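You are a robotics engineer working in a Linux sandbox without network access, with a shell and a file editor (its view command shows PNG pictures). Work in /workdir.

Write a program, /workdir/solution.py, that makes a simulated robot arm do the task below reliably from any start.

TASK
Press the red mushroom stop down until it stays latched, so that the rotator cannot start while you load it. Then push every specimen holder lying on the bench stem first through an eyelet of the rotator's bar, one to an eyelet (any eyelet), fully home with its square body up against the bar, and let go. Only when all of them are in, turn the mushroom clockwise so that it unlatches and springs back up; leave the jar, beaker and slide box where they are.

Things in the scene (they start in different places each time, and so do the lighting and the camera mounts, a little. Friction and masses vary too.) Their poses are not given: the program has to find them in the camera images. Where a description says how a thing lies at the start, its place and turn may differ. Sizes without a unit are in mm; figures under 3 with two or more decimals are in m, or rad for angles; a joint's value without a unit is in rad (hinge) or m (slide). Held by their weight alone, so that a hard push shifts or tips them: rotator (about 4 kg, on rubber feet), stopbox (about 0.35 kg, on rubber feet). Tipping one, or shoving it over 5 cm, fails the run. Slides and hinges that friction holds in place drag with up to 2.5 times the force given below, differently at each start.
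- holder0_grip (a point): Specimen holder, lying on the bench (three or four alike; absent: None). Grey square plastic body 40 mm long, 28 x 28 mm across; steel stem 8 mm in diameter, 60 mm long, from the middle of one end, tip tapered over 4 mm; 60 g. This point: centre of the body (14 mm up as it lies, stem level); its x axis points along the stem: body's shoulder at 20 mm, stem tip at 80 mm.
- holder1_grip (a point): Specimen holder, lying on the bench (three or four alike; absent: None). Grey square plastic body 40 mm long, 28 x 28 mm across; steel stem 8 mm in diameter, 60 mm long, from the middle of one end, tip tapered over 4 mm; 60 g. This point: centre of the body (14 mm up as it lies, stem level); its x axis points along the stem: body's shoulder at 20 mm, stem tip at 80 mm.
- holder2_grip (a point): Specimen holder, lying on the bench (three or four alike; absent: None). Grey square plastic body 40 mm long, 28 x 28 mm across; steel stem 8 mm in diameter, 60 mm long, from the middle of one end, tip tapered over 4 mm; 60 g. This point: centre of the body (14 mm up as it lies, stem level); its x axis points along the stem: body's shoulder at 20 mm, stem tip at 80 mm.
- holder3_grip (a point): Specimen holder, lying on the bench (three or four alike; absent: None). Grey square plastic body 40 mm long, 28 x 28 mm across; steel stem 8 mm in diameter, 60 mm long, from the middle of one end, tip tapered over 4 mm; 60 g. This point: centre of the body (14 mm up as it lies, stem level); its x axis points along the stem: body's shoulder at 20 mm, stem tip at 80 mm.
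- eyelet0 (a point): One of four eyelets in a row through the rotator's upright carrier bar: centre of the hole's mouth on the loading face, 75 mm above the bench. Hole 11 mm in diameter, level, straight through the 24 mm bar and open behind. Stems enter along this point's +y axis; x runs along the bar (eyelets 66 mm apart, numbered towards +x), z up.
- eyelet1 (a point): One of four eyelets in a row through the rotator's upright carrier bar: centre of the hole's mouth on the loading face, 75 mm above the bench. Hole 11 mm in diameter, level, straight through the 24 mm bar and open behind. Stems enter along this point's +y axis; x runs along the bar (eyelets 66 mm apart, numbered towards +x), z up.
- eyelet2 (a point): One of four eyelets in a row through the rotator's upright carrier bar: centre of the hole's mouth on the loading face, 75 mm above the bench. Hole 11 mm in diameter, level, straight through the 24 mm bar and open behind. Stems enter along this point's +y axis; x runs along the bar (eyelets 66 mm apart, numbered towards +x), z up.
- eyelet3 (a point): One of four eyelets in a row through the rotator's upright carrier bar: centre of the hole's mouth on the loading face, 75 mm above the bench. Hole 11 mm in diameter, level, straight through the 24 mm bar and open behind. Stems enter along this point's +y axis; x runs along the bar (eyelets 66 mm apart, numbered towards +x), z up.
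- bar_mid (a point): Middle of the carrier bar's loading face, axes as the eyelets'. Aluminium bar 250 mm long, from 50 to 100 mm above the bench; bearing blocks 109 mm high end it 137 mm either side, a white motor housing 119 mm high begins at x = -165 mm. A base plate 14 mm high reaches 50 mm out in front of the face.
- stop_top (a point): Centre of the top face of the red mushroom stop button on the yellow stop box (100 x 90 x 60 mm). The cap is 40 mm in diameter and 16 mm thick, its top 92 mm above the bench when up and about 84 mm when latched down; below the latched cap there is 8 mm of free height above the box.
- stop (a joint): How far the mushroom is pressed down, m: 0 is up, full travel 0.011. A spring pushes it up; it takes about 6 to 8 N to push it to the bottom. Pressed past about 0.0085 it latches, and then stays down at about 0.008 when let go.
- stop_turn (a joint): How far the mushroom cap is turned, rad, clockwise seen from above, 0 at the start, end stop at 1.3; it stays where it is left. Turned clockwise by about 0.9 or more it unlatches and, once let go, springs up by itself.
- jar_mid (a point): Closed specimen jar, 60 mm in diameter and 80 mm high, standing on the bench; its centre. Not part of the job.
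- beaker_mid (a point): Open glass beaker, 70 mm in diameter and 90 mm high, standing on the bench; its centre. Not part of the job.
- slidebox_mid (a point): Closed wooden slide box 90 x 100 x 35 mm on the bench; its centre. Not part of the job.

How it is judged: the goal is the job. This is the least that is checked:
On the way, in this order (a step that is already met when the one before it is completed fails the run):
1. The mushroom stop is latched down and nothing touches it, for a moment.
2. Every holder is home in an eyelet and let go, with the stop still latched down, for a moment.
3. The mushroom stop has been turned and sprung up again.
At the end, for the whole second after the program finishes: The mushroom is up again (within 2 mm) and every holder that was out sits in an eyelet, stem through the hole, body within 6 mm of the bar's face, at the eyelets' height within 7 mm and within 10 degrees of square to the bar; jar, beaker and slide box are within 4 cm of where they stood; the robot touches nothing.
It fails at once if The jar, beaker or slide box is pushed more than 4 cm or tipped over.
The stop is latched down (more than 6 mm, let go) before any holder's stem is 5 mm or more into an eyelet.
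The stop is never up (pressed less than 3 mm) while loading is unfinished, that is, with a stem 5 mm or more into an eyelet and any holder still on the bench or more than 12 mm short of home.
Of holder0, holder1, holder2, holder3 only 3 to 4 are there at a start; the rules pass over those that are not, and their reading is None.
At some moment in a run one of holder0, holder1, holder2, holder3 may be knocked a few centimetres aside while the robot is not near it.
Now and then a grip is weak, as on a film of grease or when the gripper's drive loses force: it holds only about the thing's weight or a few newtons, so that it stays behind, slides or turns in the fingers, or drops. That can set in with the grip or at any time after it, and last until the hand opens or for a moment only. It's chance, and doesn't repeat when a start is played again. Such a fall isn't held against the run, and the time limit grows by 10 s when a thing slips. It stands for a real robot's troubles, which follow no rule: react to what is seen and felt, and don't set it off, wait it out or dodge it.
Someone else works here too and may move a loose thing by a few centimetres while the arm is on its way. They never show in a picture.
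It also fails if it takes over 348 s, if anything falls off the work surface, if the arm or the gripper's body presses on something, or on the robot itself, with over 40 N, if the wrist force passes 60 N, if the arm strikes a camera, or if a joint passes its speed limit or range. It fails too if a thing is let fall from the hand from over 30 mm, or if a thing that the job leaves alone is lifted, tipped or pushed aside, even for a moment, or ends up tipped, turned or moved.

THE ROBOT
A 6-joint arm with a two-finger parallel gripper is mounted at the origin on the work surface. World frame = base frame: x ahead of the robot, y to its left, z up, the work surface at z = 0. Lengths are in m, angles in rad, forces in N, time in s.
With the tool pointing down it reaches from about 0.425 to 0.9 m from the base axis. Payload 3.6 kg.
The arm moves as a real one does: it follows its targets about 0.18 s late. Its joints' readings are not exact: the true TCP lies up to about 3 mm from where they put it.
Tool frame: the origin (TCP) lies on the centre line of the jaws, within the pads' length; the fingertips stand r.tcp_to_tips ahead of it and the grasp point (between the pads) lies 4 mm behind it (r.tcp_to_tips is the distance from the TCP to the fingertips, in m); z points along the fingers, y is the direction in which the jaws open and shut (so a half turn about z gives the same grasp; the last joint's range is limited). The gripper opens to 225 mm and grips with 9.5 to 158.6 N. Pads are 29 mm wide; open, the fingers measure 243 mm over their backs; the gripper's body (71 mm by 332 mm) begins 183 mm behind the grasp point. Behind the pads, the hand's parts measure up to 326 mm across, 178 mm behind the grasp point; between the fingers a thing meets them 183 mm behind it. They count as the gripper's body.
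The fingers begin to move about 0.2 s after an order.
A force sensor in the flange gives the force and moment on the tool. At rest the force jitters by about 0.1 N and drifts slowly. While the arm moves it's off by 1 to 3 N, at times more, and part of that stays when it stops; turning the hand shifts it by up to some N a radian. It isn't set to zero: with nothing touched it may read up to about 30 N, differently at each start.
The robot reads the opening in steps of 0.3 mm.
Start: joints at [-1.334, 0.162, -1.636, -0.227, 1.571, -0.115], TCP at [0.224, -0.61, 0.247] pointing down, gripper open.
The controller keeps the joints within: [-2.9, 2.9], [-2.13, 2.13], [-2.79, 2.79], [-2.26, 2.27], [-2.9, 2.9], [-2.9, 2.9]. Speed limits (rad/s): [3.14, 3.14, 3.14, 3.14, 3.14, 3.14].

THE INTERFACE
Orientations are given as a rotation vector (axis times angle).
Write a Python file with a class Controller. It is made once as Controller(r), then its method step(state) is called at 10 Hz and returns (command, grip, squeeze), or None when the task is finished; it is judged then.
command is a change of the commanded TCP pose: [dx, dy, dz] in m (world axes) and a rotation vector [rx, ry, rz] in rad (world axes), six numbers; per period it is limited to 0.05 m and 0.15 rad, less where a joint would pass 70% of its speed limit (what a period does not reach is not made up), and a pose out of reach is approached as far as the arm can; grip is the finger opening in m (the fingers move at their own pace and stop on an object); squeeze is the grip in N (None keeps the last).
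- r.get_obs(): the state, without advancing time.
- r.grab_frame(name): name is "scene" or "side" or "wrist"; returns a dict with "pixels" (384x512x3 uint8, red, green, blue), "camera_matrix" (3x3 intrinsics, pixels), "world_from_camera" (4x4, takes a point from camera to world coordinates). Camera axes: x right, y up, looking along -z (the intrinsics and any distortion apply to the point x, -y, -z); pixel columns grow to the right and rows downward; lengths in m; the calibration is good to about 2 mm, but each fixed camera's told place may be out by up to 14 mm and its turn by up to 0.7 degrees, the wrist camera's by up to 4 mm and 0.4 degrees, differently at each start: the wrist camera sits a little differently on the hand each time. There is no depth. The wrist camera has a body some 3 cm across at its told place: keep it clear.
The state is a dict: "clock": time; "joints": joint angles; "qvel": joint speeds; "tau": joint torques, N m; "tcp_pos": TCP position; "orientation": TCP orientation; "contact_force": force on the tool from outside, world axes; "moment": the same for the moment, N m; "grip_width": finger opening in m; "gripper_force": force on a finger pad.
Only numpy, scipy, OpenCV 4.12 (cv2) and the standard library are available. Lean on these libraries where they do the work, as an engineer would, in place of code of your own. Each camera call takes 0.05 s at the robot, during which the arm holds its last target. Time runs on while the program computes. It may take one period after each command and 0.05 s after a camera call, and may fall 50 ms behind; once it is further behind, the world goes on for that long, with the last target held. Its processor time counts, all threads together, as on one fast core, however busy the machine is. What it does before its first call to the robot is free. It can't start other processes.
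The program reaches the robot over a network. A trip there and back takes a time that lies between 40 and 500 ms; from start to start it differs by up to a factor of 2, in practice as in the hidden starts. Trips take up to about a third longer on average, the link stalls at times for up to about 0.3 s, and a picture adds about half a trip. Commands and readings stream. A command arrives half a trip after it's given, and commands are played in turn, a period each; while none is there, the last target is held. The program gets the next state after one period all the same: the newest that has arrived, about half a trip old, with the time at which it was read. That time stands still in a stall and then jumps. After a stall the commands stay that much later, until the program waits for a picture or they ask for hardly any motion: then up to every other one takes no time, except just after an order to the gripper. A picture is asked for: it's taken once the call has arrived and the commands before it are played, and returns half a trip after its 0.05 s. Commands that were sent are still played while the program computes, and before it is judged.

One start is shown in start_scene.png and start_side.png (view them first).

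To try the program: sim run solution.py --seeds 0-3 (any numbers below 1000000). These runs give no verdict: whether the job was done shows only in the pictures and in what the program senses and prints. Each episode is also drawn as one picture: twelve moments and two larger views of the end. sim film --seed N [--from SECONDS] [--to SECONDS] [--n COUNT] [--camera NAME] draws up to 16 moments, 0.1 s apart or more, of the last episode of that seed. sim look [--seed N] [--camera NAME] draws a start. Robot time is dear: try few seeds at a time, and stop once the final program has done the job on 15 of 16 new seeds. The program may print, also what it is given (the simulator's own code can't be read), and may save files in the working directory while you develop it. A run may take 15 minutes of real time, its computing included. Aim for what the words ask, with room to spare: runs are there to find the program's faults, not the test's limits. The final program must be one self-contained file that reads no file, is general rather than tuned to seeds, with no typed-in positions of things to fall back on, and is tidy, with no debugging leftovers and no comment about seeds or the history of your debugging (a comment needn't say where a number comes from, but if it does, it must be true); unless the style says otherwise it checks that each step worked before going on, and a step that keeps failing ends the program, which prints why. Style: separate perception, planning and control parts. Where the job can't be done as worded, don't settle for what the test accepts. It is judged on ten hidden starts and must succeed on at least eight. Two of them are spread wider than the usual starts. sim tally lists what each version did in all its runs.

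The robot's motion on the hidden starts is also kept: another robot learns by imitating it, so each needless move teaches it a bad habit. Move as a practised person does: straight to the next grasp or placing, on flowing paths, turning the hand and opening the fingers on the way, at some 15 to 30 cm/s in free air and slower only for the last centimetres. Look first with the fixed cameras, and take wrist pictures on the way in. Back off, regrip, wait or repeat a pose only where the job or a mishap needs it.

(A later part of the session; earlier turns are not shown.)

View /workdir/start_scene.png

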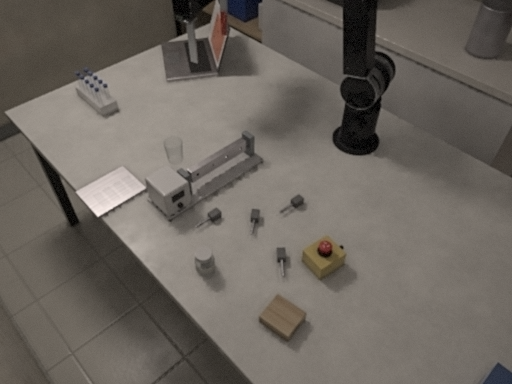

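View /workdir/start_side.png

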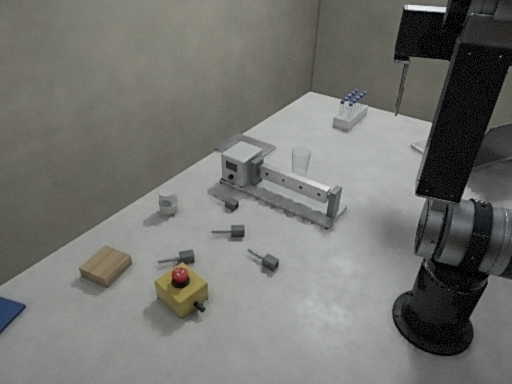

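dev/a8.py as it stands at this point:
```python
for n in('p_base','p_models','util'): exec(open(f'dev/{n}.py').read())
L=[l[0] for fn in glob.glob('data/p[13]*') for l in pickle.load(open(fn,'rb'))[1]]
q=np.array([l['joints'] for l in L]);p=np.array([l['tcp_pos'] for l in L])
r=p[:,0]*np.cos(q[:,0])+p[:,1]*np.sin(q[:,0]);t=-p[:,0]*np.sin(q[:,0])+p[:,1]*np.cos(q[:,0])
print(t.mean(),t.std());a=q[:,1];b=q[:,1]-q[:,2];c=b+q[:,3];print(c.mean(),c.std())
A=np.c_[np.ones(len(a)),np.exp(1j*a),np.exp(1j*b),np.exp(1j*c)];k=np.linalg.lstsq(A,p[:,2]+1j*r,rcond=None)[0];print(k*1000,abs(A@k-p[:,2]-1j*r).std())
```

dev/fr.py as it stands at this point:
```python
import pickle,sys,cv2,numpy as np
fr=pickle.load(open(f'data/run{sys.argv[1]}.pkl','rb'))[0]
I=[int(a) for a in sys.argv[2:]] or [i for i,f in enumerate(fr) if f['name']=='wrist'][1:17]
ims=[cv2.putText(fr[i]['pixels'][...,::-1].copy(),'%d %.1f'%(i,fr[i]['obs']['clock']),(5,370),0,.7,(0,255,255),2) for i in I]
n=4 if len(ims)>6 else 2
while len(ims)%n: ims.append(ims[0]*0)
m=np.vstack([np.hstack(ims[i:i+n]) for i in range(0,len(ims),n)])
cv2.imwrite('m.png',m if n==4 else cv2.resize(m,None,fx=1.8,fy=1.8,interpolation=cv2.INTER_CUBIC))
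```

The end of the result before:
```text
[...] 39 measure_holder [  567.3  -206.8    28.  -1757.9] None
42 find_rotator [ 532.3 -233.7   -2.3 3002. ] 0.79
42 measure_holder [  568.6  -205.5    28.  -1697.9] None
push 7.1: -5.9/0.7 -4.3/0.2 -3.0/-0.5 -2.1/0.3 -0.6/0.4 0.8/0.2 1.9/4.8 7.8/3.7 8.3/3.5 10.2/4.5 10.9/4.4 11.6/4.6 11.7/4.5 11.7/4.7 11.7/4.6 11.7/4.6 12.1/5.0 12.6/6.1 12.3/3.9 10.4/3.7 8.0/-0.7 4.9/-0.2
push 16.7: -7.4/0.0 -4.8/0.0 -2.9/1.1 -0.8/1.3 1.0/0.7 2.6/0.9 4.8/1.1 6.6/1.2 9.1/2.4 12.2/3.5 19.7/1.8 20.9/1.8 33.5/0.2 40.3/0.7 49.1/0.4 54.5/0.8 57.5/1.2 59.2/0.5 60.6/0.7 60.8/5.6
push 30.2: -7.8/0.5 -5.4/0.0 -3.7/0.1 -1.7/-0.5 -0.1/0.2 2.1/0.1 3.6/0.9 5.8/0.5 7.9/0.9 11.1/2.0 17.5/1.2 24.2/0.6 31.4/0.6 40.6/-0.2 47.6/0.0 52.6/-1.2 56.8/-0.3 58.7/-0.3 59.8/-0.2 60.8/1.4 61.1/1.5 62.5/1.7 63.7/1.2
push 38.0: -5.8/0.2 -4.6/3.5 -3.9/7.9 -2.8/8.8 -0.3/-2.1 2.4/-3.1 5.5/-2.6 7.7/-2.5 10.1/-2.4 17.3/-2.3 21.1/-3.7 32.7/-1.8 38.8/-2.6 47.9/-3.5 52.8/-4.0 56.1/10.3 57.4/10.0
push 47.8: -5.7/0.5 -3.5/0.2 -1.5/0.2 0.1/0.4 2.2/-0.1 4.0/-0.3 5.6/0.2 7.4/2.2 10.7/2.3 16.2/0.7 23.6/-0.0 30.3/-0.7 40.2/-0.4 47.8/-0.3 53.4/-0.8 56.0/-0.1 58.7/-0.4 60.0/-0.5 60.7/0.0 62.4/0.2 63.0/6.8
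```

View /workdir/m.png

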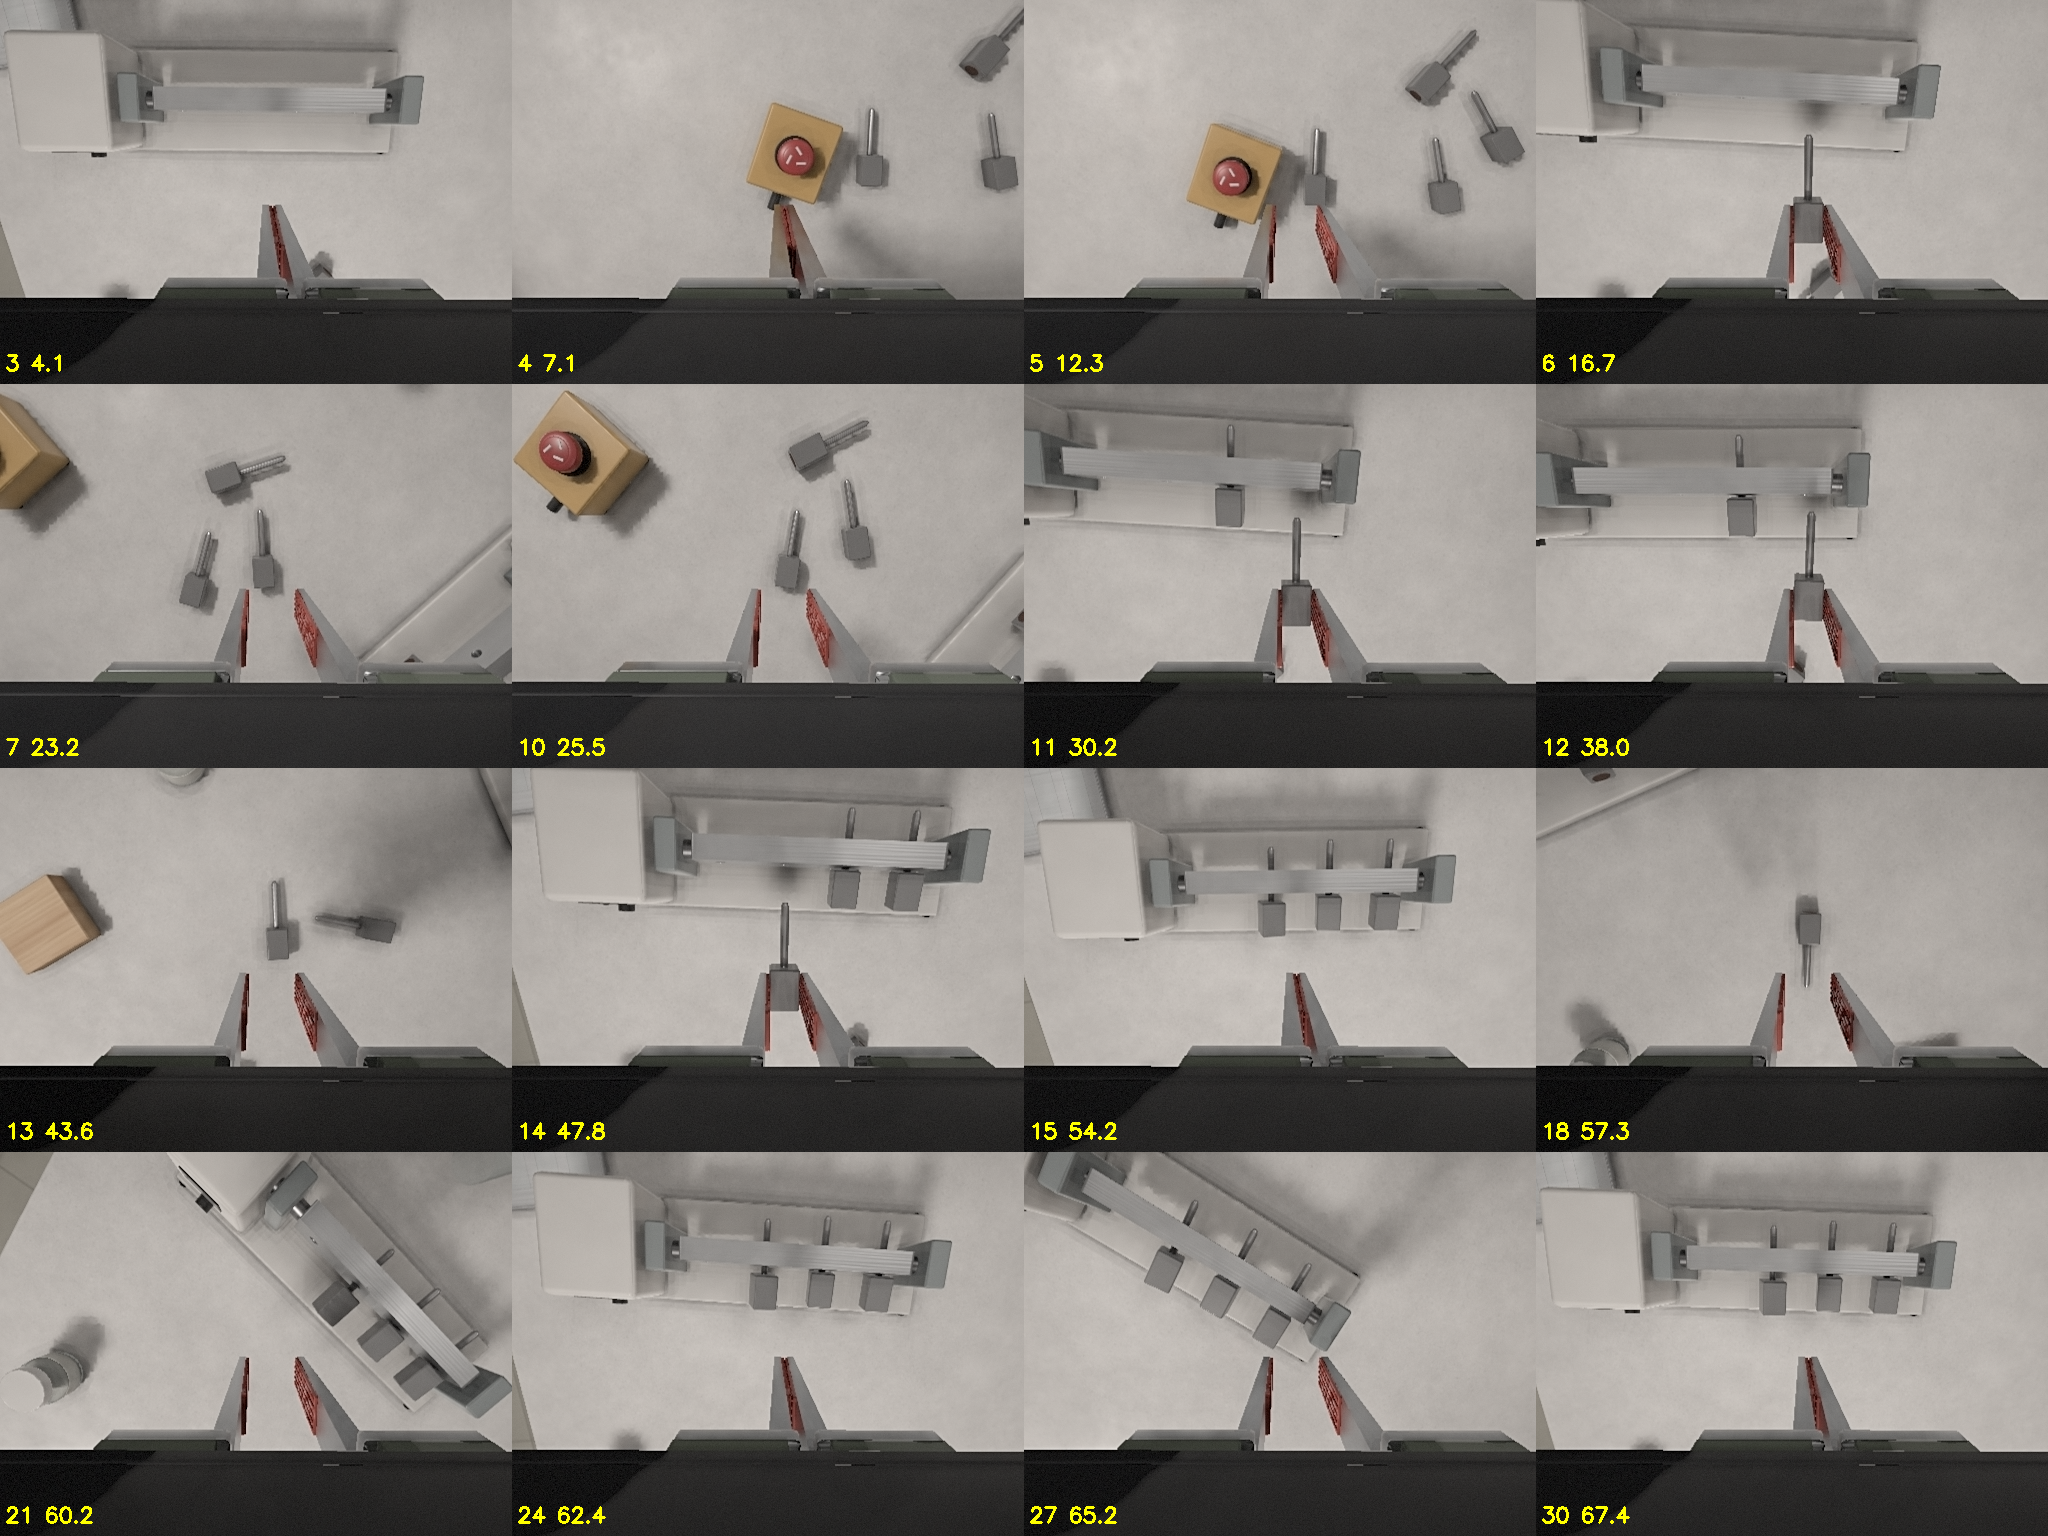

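```bash
cd /workdir; cat > dev/lg.py <<'E'
for n in('part1','part2','util'): exec(open(f'dev/{n}.py').read())
np.set_printoptions(precision=1)
fr,log,ev,P=pickle.load(open(f'data/run{sys.argv[1]}.pkl','rb'));a,b=map(float,sys.argv[2:4])
t=pose_of(rigid(log[0][0]['orientation'],log[0][0]['tcp_pos']));f0=None
for st,o in log[:-1]:
    t=t+o[0][[0,1,2,5]]
    if a<=st['clock']<=b:
        if f0 is None: f0=st['contact_force'];m0=st['moment']
        print('%.2f'%st['clock'],t*1000,'%.0f'%(o[1]*1000),pose_of(rigid(st['orientation'],st['tcp_pos']))*1000,st['contact_force']-f0,'Mz %.3f w %.1f gf %.1f qv %.3f'%((st['moment']-m0)[2],st['grip_width']*1000,st['gripper_force'],abs(st['qvel']).max()))
E
python3 dev/lg.py 1 55.8 60; echo; python3 dev/lg.py 2 44.3 52.6; sim film --seed 2 --from 51 --to 54 --n 12 --camera wrist
```

```text
56.25 [ 598.7  307.6  133.8 1805.9] 70 [ 600.6  308.1  145.5 1806. ] [0. 0. 0.] Mz 0.000 w 70.1 gf 0.0 qv 0.002
56.38 [ 597.2  306.9  120.3 1805.9] 70 [ 600.6  308.1  145.5 1806. ] [-0.  0.  0.] Mz 0.011 w 70.1 gf 0.0 qv 0.002
56.49 [ 596.6  306.7  106.2 1805.9] 70 [ 600.6  308.1  145.3 1806. ] [ 0.  -0.1  0.3] Mz 0.027 w 70.1 gf 0.0 qv 0.007
56.58 [ 596.6  306.7   96.4 1805.9] 70 [ 600.7  308.1  144.4 1806. ] [0.5 0.1 0.1] Mz 0.011 w 70.1 gf 0.0 qv 0.083
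56.68 [ 596.6  306.7   90.7 1805.9] 70 [ 601.7  308.5  140.6 1806. ] [0.3 0.1 2.1] Mz 0.013 w 70.1 gf 0.0 qv 0.253
56.78 [ 596.6  306.7   85.3 1805.9] 70 [ 599.9  307.8  129.8 1805.9] [0.6 0.3 0.8] Mz 0.018 w 70.1 gf 0.0 qv 0.333
56.88 [ 596.6  306.7   79.9 1805.9] 70 [ 598.6  307.3  118.  1806. ] [-0.1  0.8  1.3] Mz 0.023 w 70.1 gf 0.0 qv 0.342
56.98 [ 596.6  306.7   77.1 1805.9] 70 [ 597.8  307.   106.4 1805.9] [ 0.1 -0.4 -0.5] Mz 0.008 w 70.1 gf 0.0 qv 0.287
57.08 [ 596.6  306.7   77.1 1805.9] 0 [ 597.4  306.9   97.6 1806. ] [ 0.3  0.6 -0.2] Mz 0.017 w 70.1 gf 0.0 qv 0.219
57.18 [ 596.6  306.7   77.1 1805.9] 0 [ 597.1  306.7   90.4 1806. ] [-0.   1.5 -0.1] Mz 0.020 w 70.1 gf 0.0 qv 0.177
57.29 [ 596.6  306.7   77.1 1805.9] 0 [ 596.9  306.6   84.2 1806. ] [ 0.7  0.7 -0.8] Mz 0.020 w 70.1 gf 0.0 qv 0.138
57.36 [ 596.6  306.7   77.1 1805.9] 0 [ 596.7  306.6   81.3 1806. ] [ 0.2  0.8 -0.3] Mz 0.027 w 70.1 gf 0.0 qv 0.101
57.49 [ 596.6  306.7   77.1 1805.9] 0 [ 596.6  306.6   78.5 1806. ] [-0.5  0.3  0.3] Mz 0.022 w 70.1 gf 0.0 qv 0.030
57.58 [ 596.6  306.7   77.1 1791.5] 0 [ 596.7  306.6   78.  1806. ] [ 0.   0.7 -0.1] Mz -0.006 w 64.5 gf 0.0 qv 0.017
57.68 [ 596.6  306.7   77.1 1748.3] 0 [ 596.7  306.6   77.9 1805.9] [0.3 0.7 0.3] Mz 0.020 w 51.0 gf 0.0 qv 0.008
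57.79 [ 596.6  306.7   77.1 1676.3] 0 [ 596.7  306.6   77.8 1806. ] [0.1 0.3 1. ] Mz -0.010 w 39.1 gf 30.1 qv 0.003
57.89 [ 596.6  306.7   77.1 1575.5] 0 [ 596.7  306.6   77.8 1806. ] [-0.2  0.4  0.8] Mz 0.013 w 39.1 gf 30.0 qv 0.001
57.97 [ 596.6  306.7   77.1 1455.9] 0 [ 596.7  306.6   77.8 1802. ] [-0.5  0.6  1. ] Mz 0.095 w 39.1 gf 30.0 qv 0.123
58.08 [ 596.6  306.7   77.1 1335.9] 0 [ 596.7  306.6   77.8 1773.8] [-0.1 -0.1  0.7] Mz 0.123 w 39.1 gf 30.0 qv 0.368
58.17 [ 596.6  306.7   77.1 1215.9] 0 [ 596.7  306.6   77.8 1729.5] [-0.3  0.3  0.3] Mz 0.091 w 39.1 gf 30.0 qv 0.602
58.28 [ 596.6  306.7   77.1 1095.9] 0 [ 596.7  306.6   77.8 1647.9] [ 0.5  2.  -0.4] Mz 0.095 w 39.1 gf 30.0 qv 0.888
58.38 [596.6 306.7  77.1 975.9] 0 [ 596.7  306.6   77.8 1548.4] [1.9 1.  1.3] Mz 0.071 w 39.1 gf 30.0 qv 1.074
58.45 [596.6 306.7  77.1 856.3] 0 [ 596.7  306.6   77.8 1474.3] [0.4 0.5 1.3] Mz 0.069 w 39.1 gf 30.0 qv 1.133
58.56 [596.6 306.7  77.1 755.5] 0 [ 596.7  306.6   77.8 1348.4] [2.7 0.5 1.4] Mz 0.038 w 39.1 gf 30.0 qv 1.177
58.68 [596.6 306.7  77.1 683.5] 0 [ 596.7  306.6   77.8 1199.7] [ 3.1 -0.3  0.7] Mz 0.015 w 39.1 gf 30.0 qv 1.190
58.77 [596.6 306.7  77.1 640.4] 0 [ 596.7  306.6   77.8 1100.1] [4.1 1.3 0.8] Mz -0.005 w 39.1 gf 30.0 qv 1.195
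58.88 [596.6 306.7  77.1 625.9] 0 [596.7 306.6  77.8 970.8] [5.  1.  0.3] Mz -0.019 w 39.1 gf 30.0 qv 1.168
58.98 [596.6 306.7  77.1 625.9] 0 [596.7 306.6  77.8 850.7] [4.6 0.4 0. ] Mz -0.032 w 39.1 gf 30.0 qv 1.018
59.08 [596.6 306.7  77.1 625.9] 70 [596.7 306.6  77.8 759.5] [ 4.4 -0.2  0.5] Mz -0.065 w 39.1 gf 30.0 qv 0.789
59.15 [596.6 306.7  77.1 625.9] 70 [596.7 306.6  77.8 712.5] [5.3 0.9 1. ] Mz -0.054 w 39.1 gf 30.0 qv 0.621
59.28 [596.6 306.7  77.1 625.9] 70 [596.7 306.6  77.8 654.3] [5.6 0.4 1.2] Mz -0.058 w 39.1 gf 30.0 qv 0.268
59.39 [596.6 306.7  77.1 625.9] 70 [596.7 306.6  77.9 635.7] [ 5.2 -0.6  1.2] Mz -0.054 w 39.1 gf 30.0 qv 0.097
59.48 [596.6 306.7  79.9 625.9] 70 [596.7 306.7  77.8 630. ] [ 5.7 -0.2  1. ] Mz -0.057 w 39.1 gf 30.0 qv 0.037
59.58 [596.6 306.7  88.2 625.9] 70 [596.7 306.7  77.8 627.6] [5.6 0.2 0.9] Mz -0.045 w 39.3 gf 3.2 qv 0.014
59.66 [596.6 306.7 102.1 625.9] 70 [596.6 306.7  77.8 626.7] [ 6.3 -0.3  0.2] Mz -0.114 w 46.3 gf 0.0 qv 0.006
59.79 [596.6 306.7 120.1 625.9] 70 [596.6 306.7  77.8 626.4] [ 6.3 -0.3  0.3] Mz -0.114 w 63.4 gf 0.0 qv 0.004
59.88 [596.6 306.7 133.9 625.9] 70 [596.7 306.7  77.8 626.4] [ 6.1 -0.1  0.3] Mz -0.113 w 69.0 gf 0.0 qv 0.001
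59.99 [596.6 306.7 142.2 625.9] 70 [596.2 306.6  77.6 626.3] [8.8 0.8 1.1] Mz -0.113 w 69.8 gf 0.0 qv 0.096

44.33 [ 557.2  134.1   40.4 -628.7] 44 [ 553.9  159.3  131.8 -644.5] [0. 0. 0.] Mz 0.000 w 44.0 gf 0.0 qv 0.250
44.43 [ 557.2  134.1   32.9 -628.7] 44 [ 556.2  148.4  121.9 -637.7] [-0.1 -1.7 -0.4] Mz 0.002 w 44.0 gf 0.0 qv 0.403
44.52 [ 557.2  134.1   25.4 -628.7] 44 [ 557.8  140.8  108.2 -632.6] [-0.  -3.3 -1.4] Mz 0.015 w 44.0 gf 0.0 qv 0.553
44.66 [ 557.2  134.1   18.1 -628.7] 44 [ 558.8  135.7   84.3 -629.1] [-0.  -2.5 -2.9] Mz -0.003 w 44.0 gf 0.0 qv 0.609
44.75 [ 557.2  134.1   15.  -628.7] 44 [ 558.9  134.6   68.  -628.2] [ 0.6 -1.4 -2.5] Mz 0.021 w 44.0 gf 0.0 qv 0.561
44.86 [ 557.2  134.1   15.  -628.7] 0 [ 558.6  134.2   52.1 -627.7] [-0.4 -2.1 -3.2] Mz -0.011 w 44.0 gf 0.0 qv 0.429
44.92 [ 557.2  134.1   15.  -628.7] 0 [ 558.5  134.1   44.6 -627.6] [-0.4 -2.8 -3. ] Mz -0.000 w 44.0 gf 0.0 qv 0.355
45.03 [ 557.2  134.1   15.  -628.7] 0 [ 558.6  134.    34.9 -627.5] [-0.2 -2.6 -2.9] Mz 0.022 w 44.0 gf 0.0 qv 0.295
45.15 [ 557.2  134.1   15.  -628.7] 0 [ 558.3  133.9   25.7 -627.7] [-0.3 -2.1 -2.6] Mz -0.003 w 44.0 gf 0.0 qv 0.245
45.26 [ 557.2  134.1   15.  -628.7] 0 [ 557.6  133.8   19.4 -627.8] [-0.9 -2.9 -3. ] Mz 0.017 w 44.0 gf 0.0 qv 0.134
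45.33 [ 557.2  134.1   18.2 -628.7] 0 [ 557.4  133.7   17.3 -627.9] [-0.5 -1.8 -3.1] Mz 0.013 w 44.0 gf 0.0 qv 0.070
45.44 [ 557.2  134.1   27.7 -628.7] 0 [ 557.5  133.6   16.2 -628. ] [-0.1 -1.5 -2.3] Mz 0.007 w 38.5 gf 0.0 qv 0.024
45.49 [ 557.2  134.1   43.6 -628.7] 0 [ 557.5  133.7   16.  -627.9] [-0.1 -1.6 -2.5] Mz -0.007 w 32.7 gf 0.0 qv 0.014
45.66 [ 557.2  134.1   65.8 -628.7] 0 [ 557.6  133.7   15.9 -628. ] [-0.7 -2.   0.8] Mz 0.014 w 28.0 gf 14.0 qv 0.002
45.72 [ 557.2  134.    92.4 -628.8] 0 [ 557.6  133.7   15.9 -628. ] [-0.8 -2.1  1.4] Mz 0.009 w 28.0 gf 14.0 qv 0.001
45.85 [ 557.5  130.4  114.9 -643.7] 0 [ 557.5  133.6   15.9 -628. ] [ 3.8 -1.4 -0.3] Mz 0.019 w 28.0 gf 14.0 qv 0.045
45.94 [ 558.4  121.1  128.7 -682.1] 0 [ 553.3  133.2   16.9 -628. ] [-1.3 -1.8 -7.5] Mz 0.018 w 28.0 gf 14.0 qv 0.309
46.02 [ 559.8  105.4  134.8 -746.9] 0 [ 551.8  133.1   24.1 -628. ] [-1.2 -2.2 -5.7] Mz 0.014 w 28.0 gf 14.0 qv 0.426
46.15 [ 561.7   84.3  135.  -833.9] 0 [ 552.6  133.2   44.3 -628. ] [ 0.4 -2.2 -4.5] Mz 0.014 w 28.0 gf 14.0 qv 0.681
46.25 [ 564.1   58.7  135.  -939. ] 0 [ 553.3  133.1   66.1 -628.2] [-1.3 -1.8 -4.6] Mz 0.007 w 28.0 gf 14.0 qv 0.789
46.34 [  566.5    32.2   135.  -1048.4] 0 [ 554.2  131.7   87.4 -631. ] [-0.1 -1.1 -4.2] Mz -0.008 w 28.0 gf 14.0 qv 0.732
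46.45 [  568.9     5.6   135.  -1157.9] 0 [ 555.2  126.   108.5 -652.1] [-0.5 -2.6 -1.1] Mz 0.035 w 28.0 gf 14.0 qv 0.517
46.54 [  571.4   -21.    135.  -1267.3] 0 [ 556.1  116.3  120.2 -692. ] [-0.9  0.4 -2.3] Mz 0.017 w 28.0 gf 14.0 qv 0.310
46.62 [  573.8   -47.5   135.  -1376.7] 0 [ 557.1  105.   125.4 -739. ] [ 0.5 -2.1 -3. ] Mz 0.011 w 28.0 gf 14.0 qv 0.401
46.76 [  576.2   -72.9   135.  -1481.4] 0 [ 559.5   75.9  128.8 -859.3] [-2.2 -1.4 -2.9] Mz 0.020 w 28.0 gf 14.0 qv 0.546
46.80 [  578.1   -93.9   135.  -1567.8] 0 [ 560.5   65.9  129.1 -900.5] [-1.7 -3.3 -2.2] Mz 0.018 w 28.0 gf 14.0 qv 0.571
46.93 [  579.6  -110.2   135.  -1634.9] 0 [  563.4    32.2   129.6 -1040.2] [ 1.9 -4.2 -5.2] Mz -0.001 w 28.0 gf 14.0 qv 0.613
47.04 [  580.6  -121.9   135.  -1682.9] 0 [  566.7     3.9   131.9 -1157.4] [ 1.9 -1.6 -3.1] Mz 0.045 w 28.0 gf 14.0 qv 0.628
47.14 [  581.3  -128.8   135.  -1711.7] 0 [  569.8   -22.5   133.9 -1266.3] [-0.2 -1.5 -5.8] Mz 0.034 w 28.0 gf 14.0 qv 0.635
47.24 [  581.5  -131.2   135.  -1721.3] 0 [  572.2   -48.4   134.2 -1373.4] [-0.8 -3.9 -4.6] Mz 0.034 w 28.0 gf 14.0 qv 0.616
47.33 [  581.5  -131.6   131.6 -1721.6] 0 [  573.9   -68.4   134.3 -1456. ] [-0.3 -4.5 -4.5] Mz 0.017 w 28.0 gf 14.0 qv 0.561
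47.91 [  581.4  -132.7   121.3 -1722.6] 0 [  580.9  -130.6   135.3 -1715.9] [-0.6 -3.3 -3.3] Mz 0.037 w 28.0 gf 14.0 qv 0.032
48.01 [  581.4  -134.5   105.8 -1724. ] 0 [  581.2  -131.1   135.4 -1718.8] [-0.5 -3.6 -3.3] Mz 0.043 w 28.0 gf 14.0 qv 0.014
48.08 [  581.3  -136.3    90.  -1725.4] 0 [  581.1  -131.3   134.9 -1719.8] [-0.2 -3.7 -3. ] Mz 0.037 w 28.0 gf 14.0 qv 0.021
48.18 [  581.   -139.2    78.1 -1726.5] 0 [  581.1  -131.6   133.1 -1720.6] [-1.9 -3.2 -4.2] Mz 0.067 w 28.0 gf 14.0 qv 0.102
48.26 [  580.2  -144.4    76.  -1726.7] 0 [  583.9  -133.2   131.1 -1721.5] [-0.2 -4.   0. ] Mz 0.049 w 28.0 gf 14.0 qv 0.290
48.41 [  579.7  -147.7    76.  -1726.7] 0 [  583.9  -135.3   113.6 -1724.7] [ 0.5 -3.3 -1.8] Mz 0.046 w 28.0 gf 14.0 qv 0.436
48.50 [  579.4  -149.6    76.  -1726.7] 0 [  583.6  -136.8   100.4 -1727.4] [-0.2 -3.  -3.3] Mz 0.055 w 28.0 gf 14.0 qv 0.434
48.59 [  579.1  -151.6    76.  -1726.7] 0 [  583.   -139.1    88.9 -1731.4] [ 0.4 -3.3 -6.1] Mz 0.063 w 28.0 gf 14.0 qv 0.300
48.69 [  578.8  -153.6    76.  -1726.7] 0 [  582.1  -142.5    81.7 -1732.7] [-0.4 -2.2 -5.1] Mz 0.050 w 28.0 gf 14.0 qv 0.153
48.81 [  578.5  -155.5    76.  -1726.7] 0 [  581.1  -145.9    78.5 -1730.3] [-0.5 -3.9 -3.9] Mz 0.059 w 28.0 gf 14.0 qv 0.062
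48.88 [  578.2  -157.5    76.  -1726.7] 0 [  580.5  -147.8    77.7 -1729.4] [-0.7 -3.5 -3.8] Mz 0.060 w 28.0 gf 14.0 qv 0.052
48.99 [  577.9  -159.5    76.  -1726.7] 0 [  579.9  -150.2    77.2 -1728.4] [-0.9 -2.9 -3.2] Mz 0.072 w 28.0 gf 14.0 qv 0.043
49.10 [  577.6  -161.4    76.  -1726.7] 0 [  579.3  -152.3    76.9 -1727.7] [-0.9 -3.2 -2.9] Mz 0.057 w 28.0 gf 14.0 qv 0.037
49.21 [  577.3  -163.4    76.  -1726.7] 0 [  578.8  -154.2    76.6 -1727.4] [-0.9 -3.3 -3.1] Mz 0.052 w 28.0 gf 14.0 qv 0.036
49.30 [  576.9  -165.3    76.  -1726.7] 0 [  578.3  -155.8    76.3 -1727.1] [-0.1 -3.2 -3.5] Mz 0.058 w 28.0 gf 14.0 qv 0.034
49.41 [  576.2  -170.     76.  -1726.7] 0 [  577.6  -157.8    76.  -1727. ] [-0.2 -3.7 -3.5] Mz 0.048 w 28.0 gf 14.0 qv 0.033
49.50 [  575.   -177.9    76.  -1726.7] 0 [  577.1  -159.5    75.8 -1726.8] [-0.2 -3.9 -3.8] Mz 0.058 w 28.0 gf 14.0 qv 0.033
49.58 [  573.7  -185.7    76.  -1726.7] 0 [  576.6  -161.     75.5 -1726.8] [ 0.1 -3.5 -3. ] Mz 0.042 w 28.0 gf 14.0 qv 0.035
49.68 [  572.5  -193.6    76.  -1726.7] 0 [  576.   -162.8    75.3 -1726.7] [ 0.6 -1.5 -1.9] Mz 0.089 w 28.0 gf 14.0 qv 0.038
49.80 [  571.3  -201.5    76.  -1726.7] 0 [  575.   -166.     75.  -1726.2] [ 2.1 -1.6 -0.1] Mz 0.205 w 28.0 gf 14.0 qv 0.070
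49.90 [  570.1  -209.     76.  -1726.7] 0 [  574.4  -171.5    75.1 -1726.5] [-0.1 -2.9 -2.6] Mz 0.065 w 28.0 gf 14.0 qv 0.106
50.00 [  569.6  -211.9    76.  -1726.7] 0 [  574.1  -178.9    75.6 -1726.8] [ 0.  -3.6 -3.7] Mz 0.040 w 28.0 gf 14.0 qv 0.122
50.08 [  569.4  -213.4    76.  -1726.7] 0 [  574.   -185.6    76.3 -1726.9] [-0.7 -4.2 -4. ] Mz 0.037 w 28.0 gf 14.0 qv 0.125
50.21 [  569.2  -214.9    76.  -1726.7] 0 [  572.8  -195.5    76.6 -1727.1] [-1.7 -3.7 -3.3] Mz -0.000 w 28.0 gf 14.0 qv 0.131
50.31 [  569.   -215.9    76.  -1726.7] 0 [  571.5  -203.     76.6 -1727. ] [-2.3 -3.6 -2.6] Mz -0.006 w 28.0 gf 14.0 qv 0.109
50.41 [  569.   -215.9    76.  -1726.7] 0 [  570.6  -208.5    76.6 -1726.9] [-1.9 -4.1 -3.2] Mz 0.009 w 28.0 gf 14.0 qv 0.067
50.48 [  569.   -215.9    76.  -1726.7] 0 [  570.1  -211.1    76.6 -1726.9] [-1.4 -3.4 -3.5] Mz 0.046 w 28.0 gf 14.0 qv 0.045
50.61 [  569.   -215.9    76.  -1726.7] 0 [  569.7  -213.7    76.7 -1726.8] [-1.  -3.9 -3.3] Mz 0.038 w 28.0 gf 14.0 qv 0.027
50.70 [  569.   -215.9    76.  -1726.7] 0 [  569.5  -215.     76.6 -1726.5] [-0.9 -4.  -3.5] Mz 0.043 w 28.0 gf 14.0 qv 0.019
50.79 [  568.9  -216.5    76.  -1726.7] 0 [  569.3  -215.7    76.6 -1726.6] [-0.5 -3.5 -3.4] Mz 0.061 w 28.0 gf 14.0 qv 0.008
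50.90 [  568.8  -217.1    76.  -1726.7] 0 [  569.3  -216.     76.6 -1726.6] [-0.3 -3.1 -3.3] Mz 0.046 w 28.0 gf 14.0 qv 0.003
50.95 [  568.8  -217.1    76.  -1726.7] 0 [  569.2  -216.1    76.6 -1726.6] [-0.6 -3.3 -3.3] Mz 0.040 w 28.0 gf 14.0 qv 0.002
51.11 [  568.8  -217.1    76.  -1726.7] 0 [  569.2  -216.1    76.6 -1726.6] [-0.5 -3.1 -3.5] Mz 0.049 w 28.0 gf 14.0 qv 0.002
51.21 [  568.8  -217.1    76.  -1726.7] 0 [  569.1  -216.4    76.5 -1726.6] [-0.5 -3.1 -3.5] Mz 0.078 w 28.0 gf 14.0 qv 0.006
51.28 [  568.8  -217.1    76.  -1726.7] 0 [  569.   -216.7    76.5 -1726.6] [-0.6 -3.2 -3.5] Mz 0.042 w 28.0 gf 14.0 qv 0.009
51.41 [  568.8  -217.1    76.  -1726.7] 0 [  568.9  -217.1    76.5 -1726.7] [-0.5 -3.3 -3.5] Mz 0.037 w 28.0 gf 14.0 qv 0.003
51.48 [  568.8  -217.1    76.  -1726.7] 0 [  568.9  -217.2    76.5 -1726.7] [-0.6 -3.3 -3.3] Mz 0.064 w 28.0 gf 14.0 qv 0.003
51.60 [  568.7  -217.7    76.  -1726.7] 0 [  568.9  -217.3    76.5 -1726.7] [-0.5 -3.4 -3.4] Mz 0.049 w 28.0 gf 14.0 qv 0.001
51.71 [  568.6  -218.3    76.  -1726.7] 0 [  568.9  -217.3    76.5 -1726.7] [-0.4 -3.4 -3.3] Mz 0.055 w 28.0 gf 14.0 qv 0.001
51.80 [  568.6  -218.3    76.  -1726.7] 0 [  568.9  -217.3    76.5 -1726.7] [-0.5 -3.4 -3.4] Mz 0.058 w 28.0 gf 14.0 qv 0.002
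51.91 [  568.6  -218.3    76.  -1726.7] 0 [  568.9  -217.3    76.5 -1726.7] [-0.5 -3.1 -3.3] Mz 0.061 w 28.0 gf 14.0 qv 0.002
51.98 [  568.6  -218.3    76.  -1726.7] 0 [  568.8  -217.5    76.5 -1726.7] [-0.4 -3.1 -3.1] Mz 0.056 w 28.0 gf 14.0 qv 0.006
52.10 [  568.6  -218.3    76.  -1726.7] 0 [  568.7  -217.8    76.5 -1726.5] [ 0.8 -0.7 -2.5] Mz 0.086 w 28.0 gf 14.0 qv 0.009
52.20 [  568.6  -218.3    76.  -1726.7] 0 [  568.6  -217.9    76.5 -1726.1] [ 0.   2.  -3.1] Mz 0.107 w 28.0 gf 14.0 qv 0.008
52.27 [  568.6  -218.3    76.  -1726.7] 0 [  568.7  -217.9    76.4 -1726.1] [-0.3  3.2 -2.1] Mz 0.098 w 28.0 gf 14.0 qv 0.007
52.40 [  568.6  -218.3    76.  -1726.7] 44 [  568.7  -217.9    76.3 -1726.1] [-0.4  3.4 -1.6] Mz 0.116 w 28.0 gf 14.0 qv 0.002
52.48 [  568.6  -218.3    76.  -1726.7] 44 [  568.7  -217.9    76.3 -1726.2] [-0.4  3.6 -1.4] Mz 0.096 w 28.0 gf 14.0 qv 0.001
picture: /workdir/pics/part_0_2.png
```

View /workdir/pics/part_0_2.png

```bash
cd /workdir; python3 dev/lg.py 2 52.5 53.6; python3 -c "
import pickle,cv2,numpy as np
z=lambda a,k:cv2.resize(a['pixels'][...,::-1],None,fx=k,fy=k,interpolation=cv2.INTER_CUBIC)
a=pickle.load(open('data/run1.pkl','rb'))[0];b=pickle.load(open('data/run2.pkl','rb'))[0]
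r1=np.hstack([z(a[4],5)[550:1100,1100:1600],z(a[15],5)[750:1300,1100:1600],z(a[16],5)[750:1300,1100:1600]])
r2=np.hstack([z(a[i],7)[1750:2150,1000:1500] for i in (0,13,17)])
cv2.imwrite('m.png',np.vstack([r1,r2,z(b[15],5)[320:900,750:2250],z(b[42],5)[320:900,750:2250]]))"
```

View /workdir/m.png

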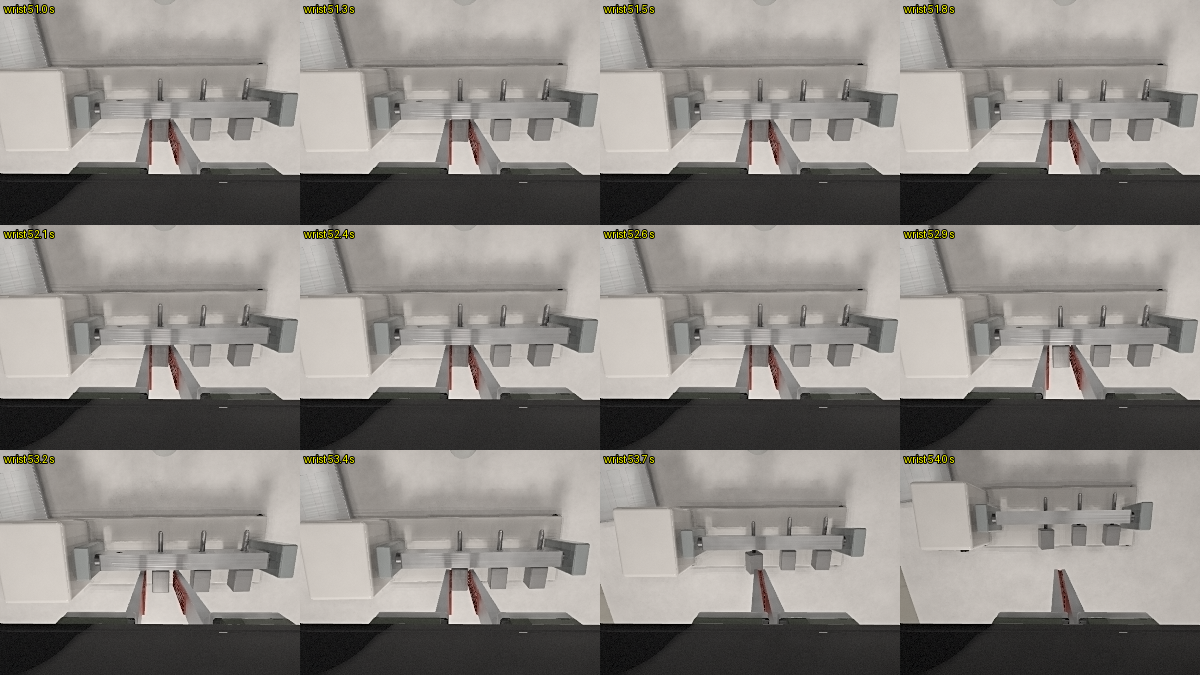

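```text
52.61 [  568.6  -218.3    76.  -1726.7] 44 [  568.7  -217.9    76.3 -1726.1] [0. 0. 0.] Mz 0.000 w 28.0 gf 14.0 qv 0.002
52.67 [  568.6  -218.3    76.  -1726.7] 44 [  568.7  -217.9    76.3 -1726.2] [0.1 0.1 0.1] Mz -0.004 w 28.0 gf 14.0 qv 0.001
52.80 [  568.6  -218.3    78.9 -1726.7] 0 [  568.7  -217.9    76.3 -1726.1] [ 0.2 -0.1  0.1] Mz 0.007 w 28.0 gf 14.0 qv 0.001
52.89 [  568.6  -218.3    87.5 -1726.7] 0 [  568.6  -218.3    76.3 -1726.6] [-0.  -7.2 -1.1] Mz -0.047 w 32.4 gf 0.0 qv 0.007
53.00 [  568.4  -217.5   101.8 -1726.7] 0 [  568.5  -218.5    76.3 -1726.9] [ 0.2 -6.9 -0.4] Mz -0.041 w 42.4 gf 0.0 qv 0.002
53.10 [  567.   -211.5   120.9 -1726.7] 0 [  568.5  -218.5    76.3 -1727.1] [-0.2 -6.6 -0.8] Mz -0.057 w 43.8 gf 0.0 qv 0.005
53.20 [  563.7  -197.4   137.2 -1726.7] 0 [  568.6  -218.6    76.6 -1727.1] [-0.4 -7.1 -0.6] Mz -0.066 w 44.0 gf 0.0 qv 0.086
53.31 [  558.7  -175.9   147.4 -1726.7] 0 [  567.3  -217.9    79.  -1727.1] [-0.9 -6.6 -3.6] Mz -0.050 w 37.7 gf 0.0 qv 0.242
53.40 [  554.3  -157.    152.9 -1726.7] 0 [  567.4  -218.     88.3 -1727.1] [ 2.2 -9.8 -6.4] Mz 0.042 w 27.7 gf 15.0 qv 0.372
53.51 [  551.2  -143.5   156.8 -1726.7] 0 [  565.3  -216.8   103.2 -1726.3] [  2.7 -16.9 -25.9] Mz -0.046 w 26.6 gf 11.8 qv 0.507
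53.58 [  549.3  -135.5   159.2 -1726.7] 0 [  564.6  -211.9   116.2 -1722.7] [-0.4 -9.2 -0.6] Mz -0.033 w 8.0 gf 0.0 qv 0.448
```

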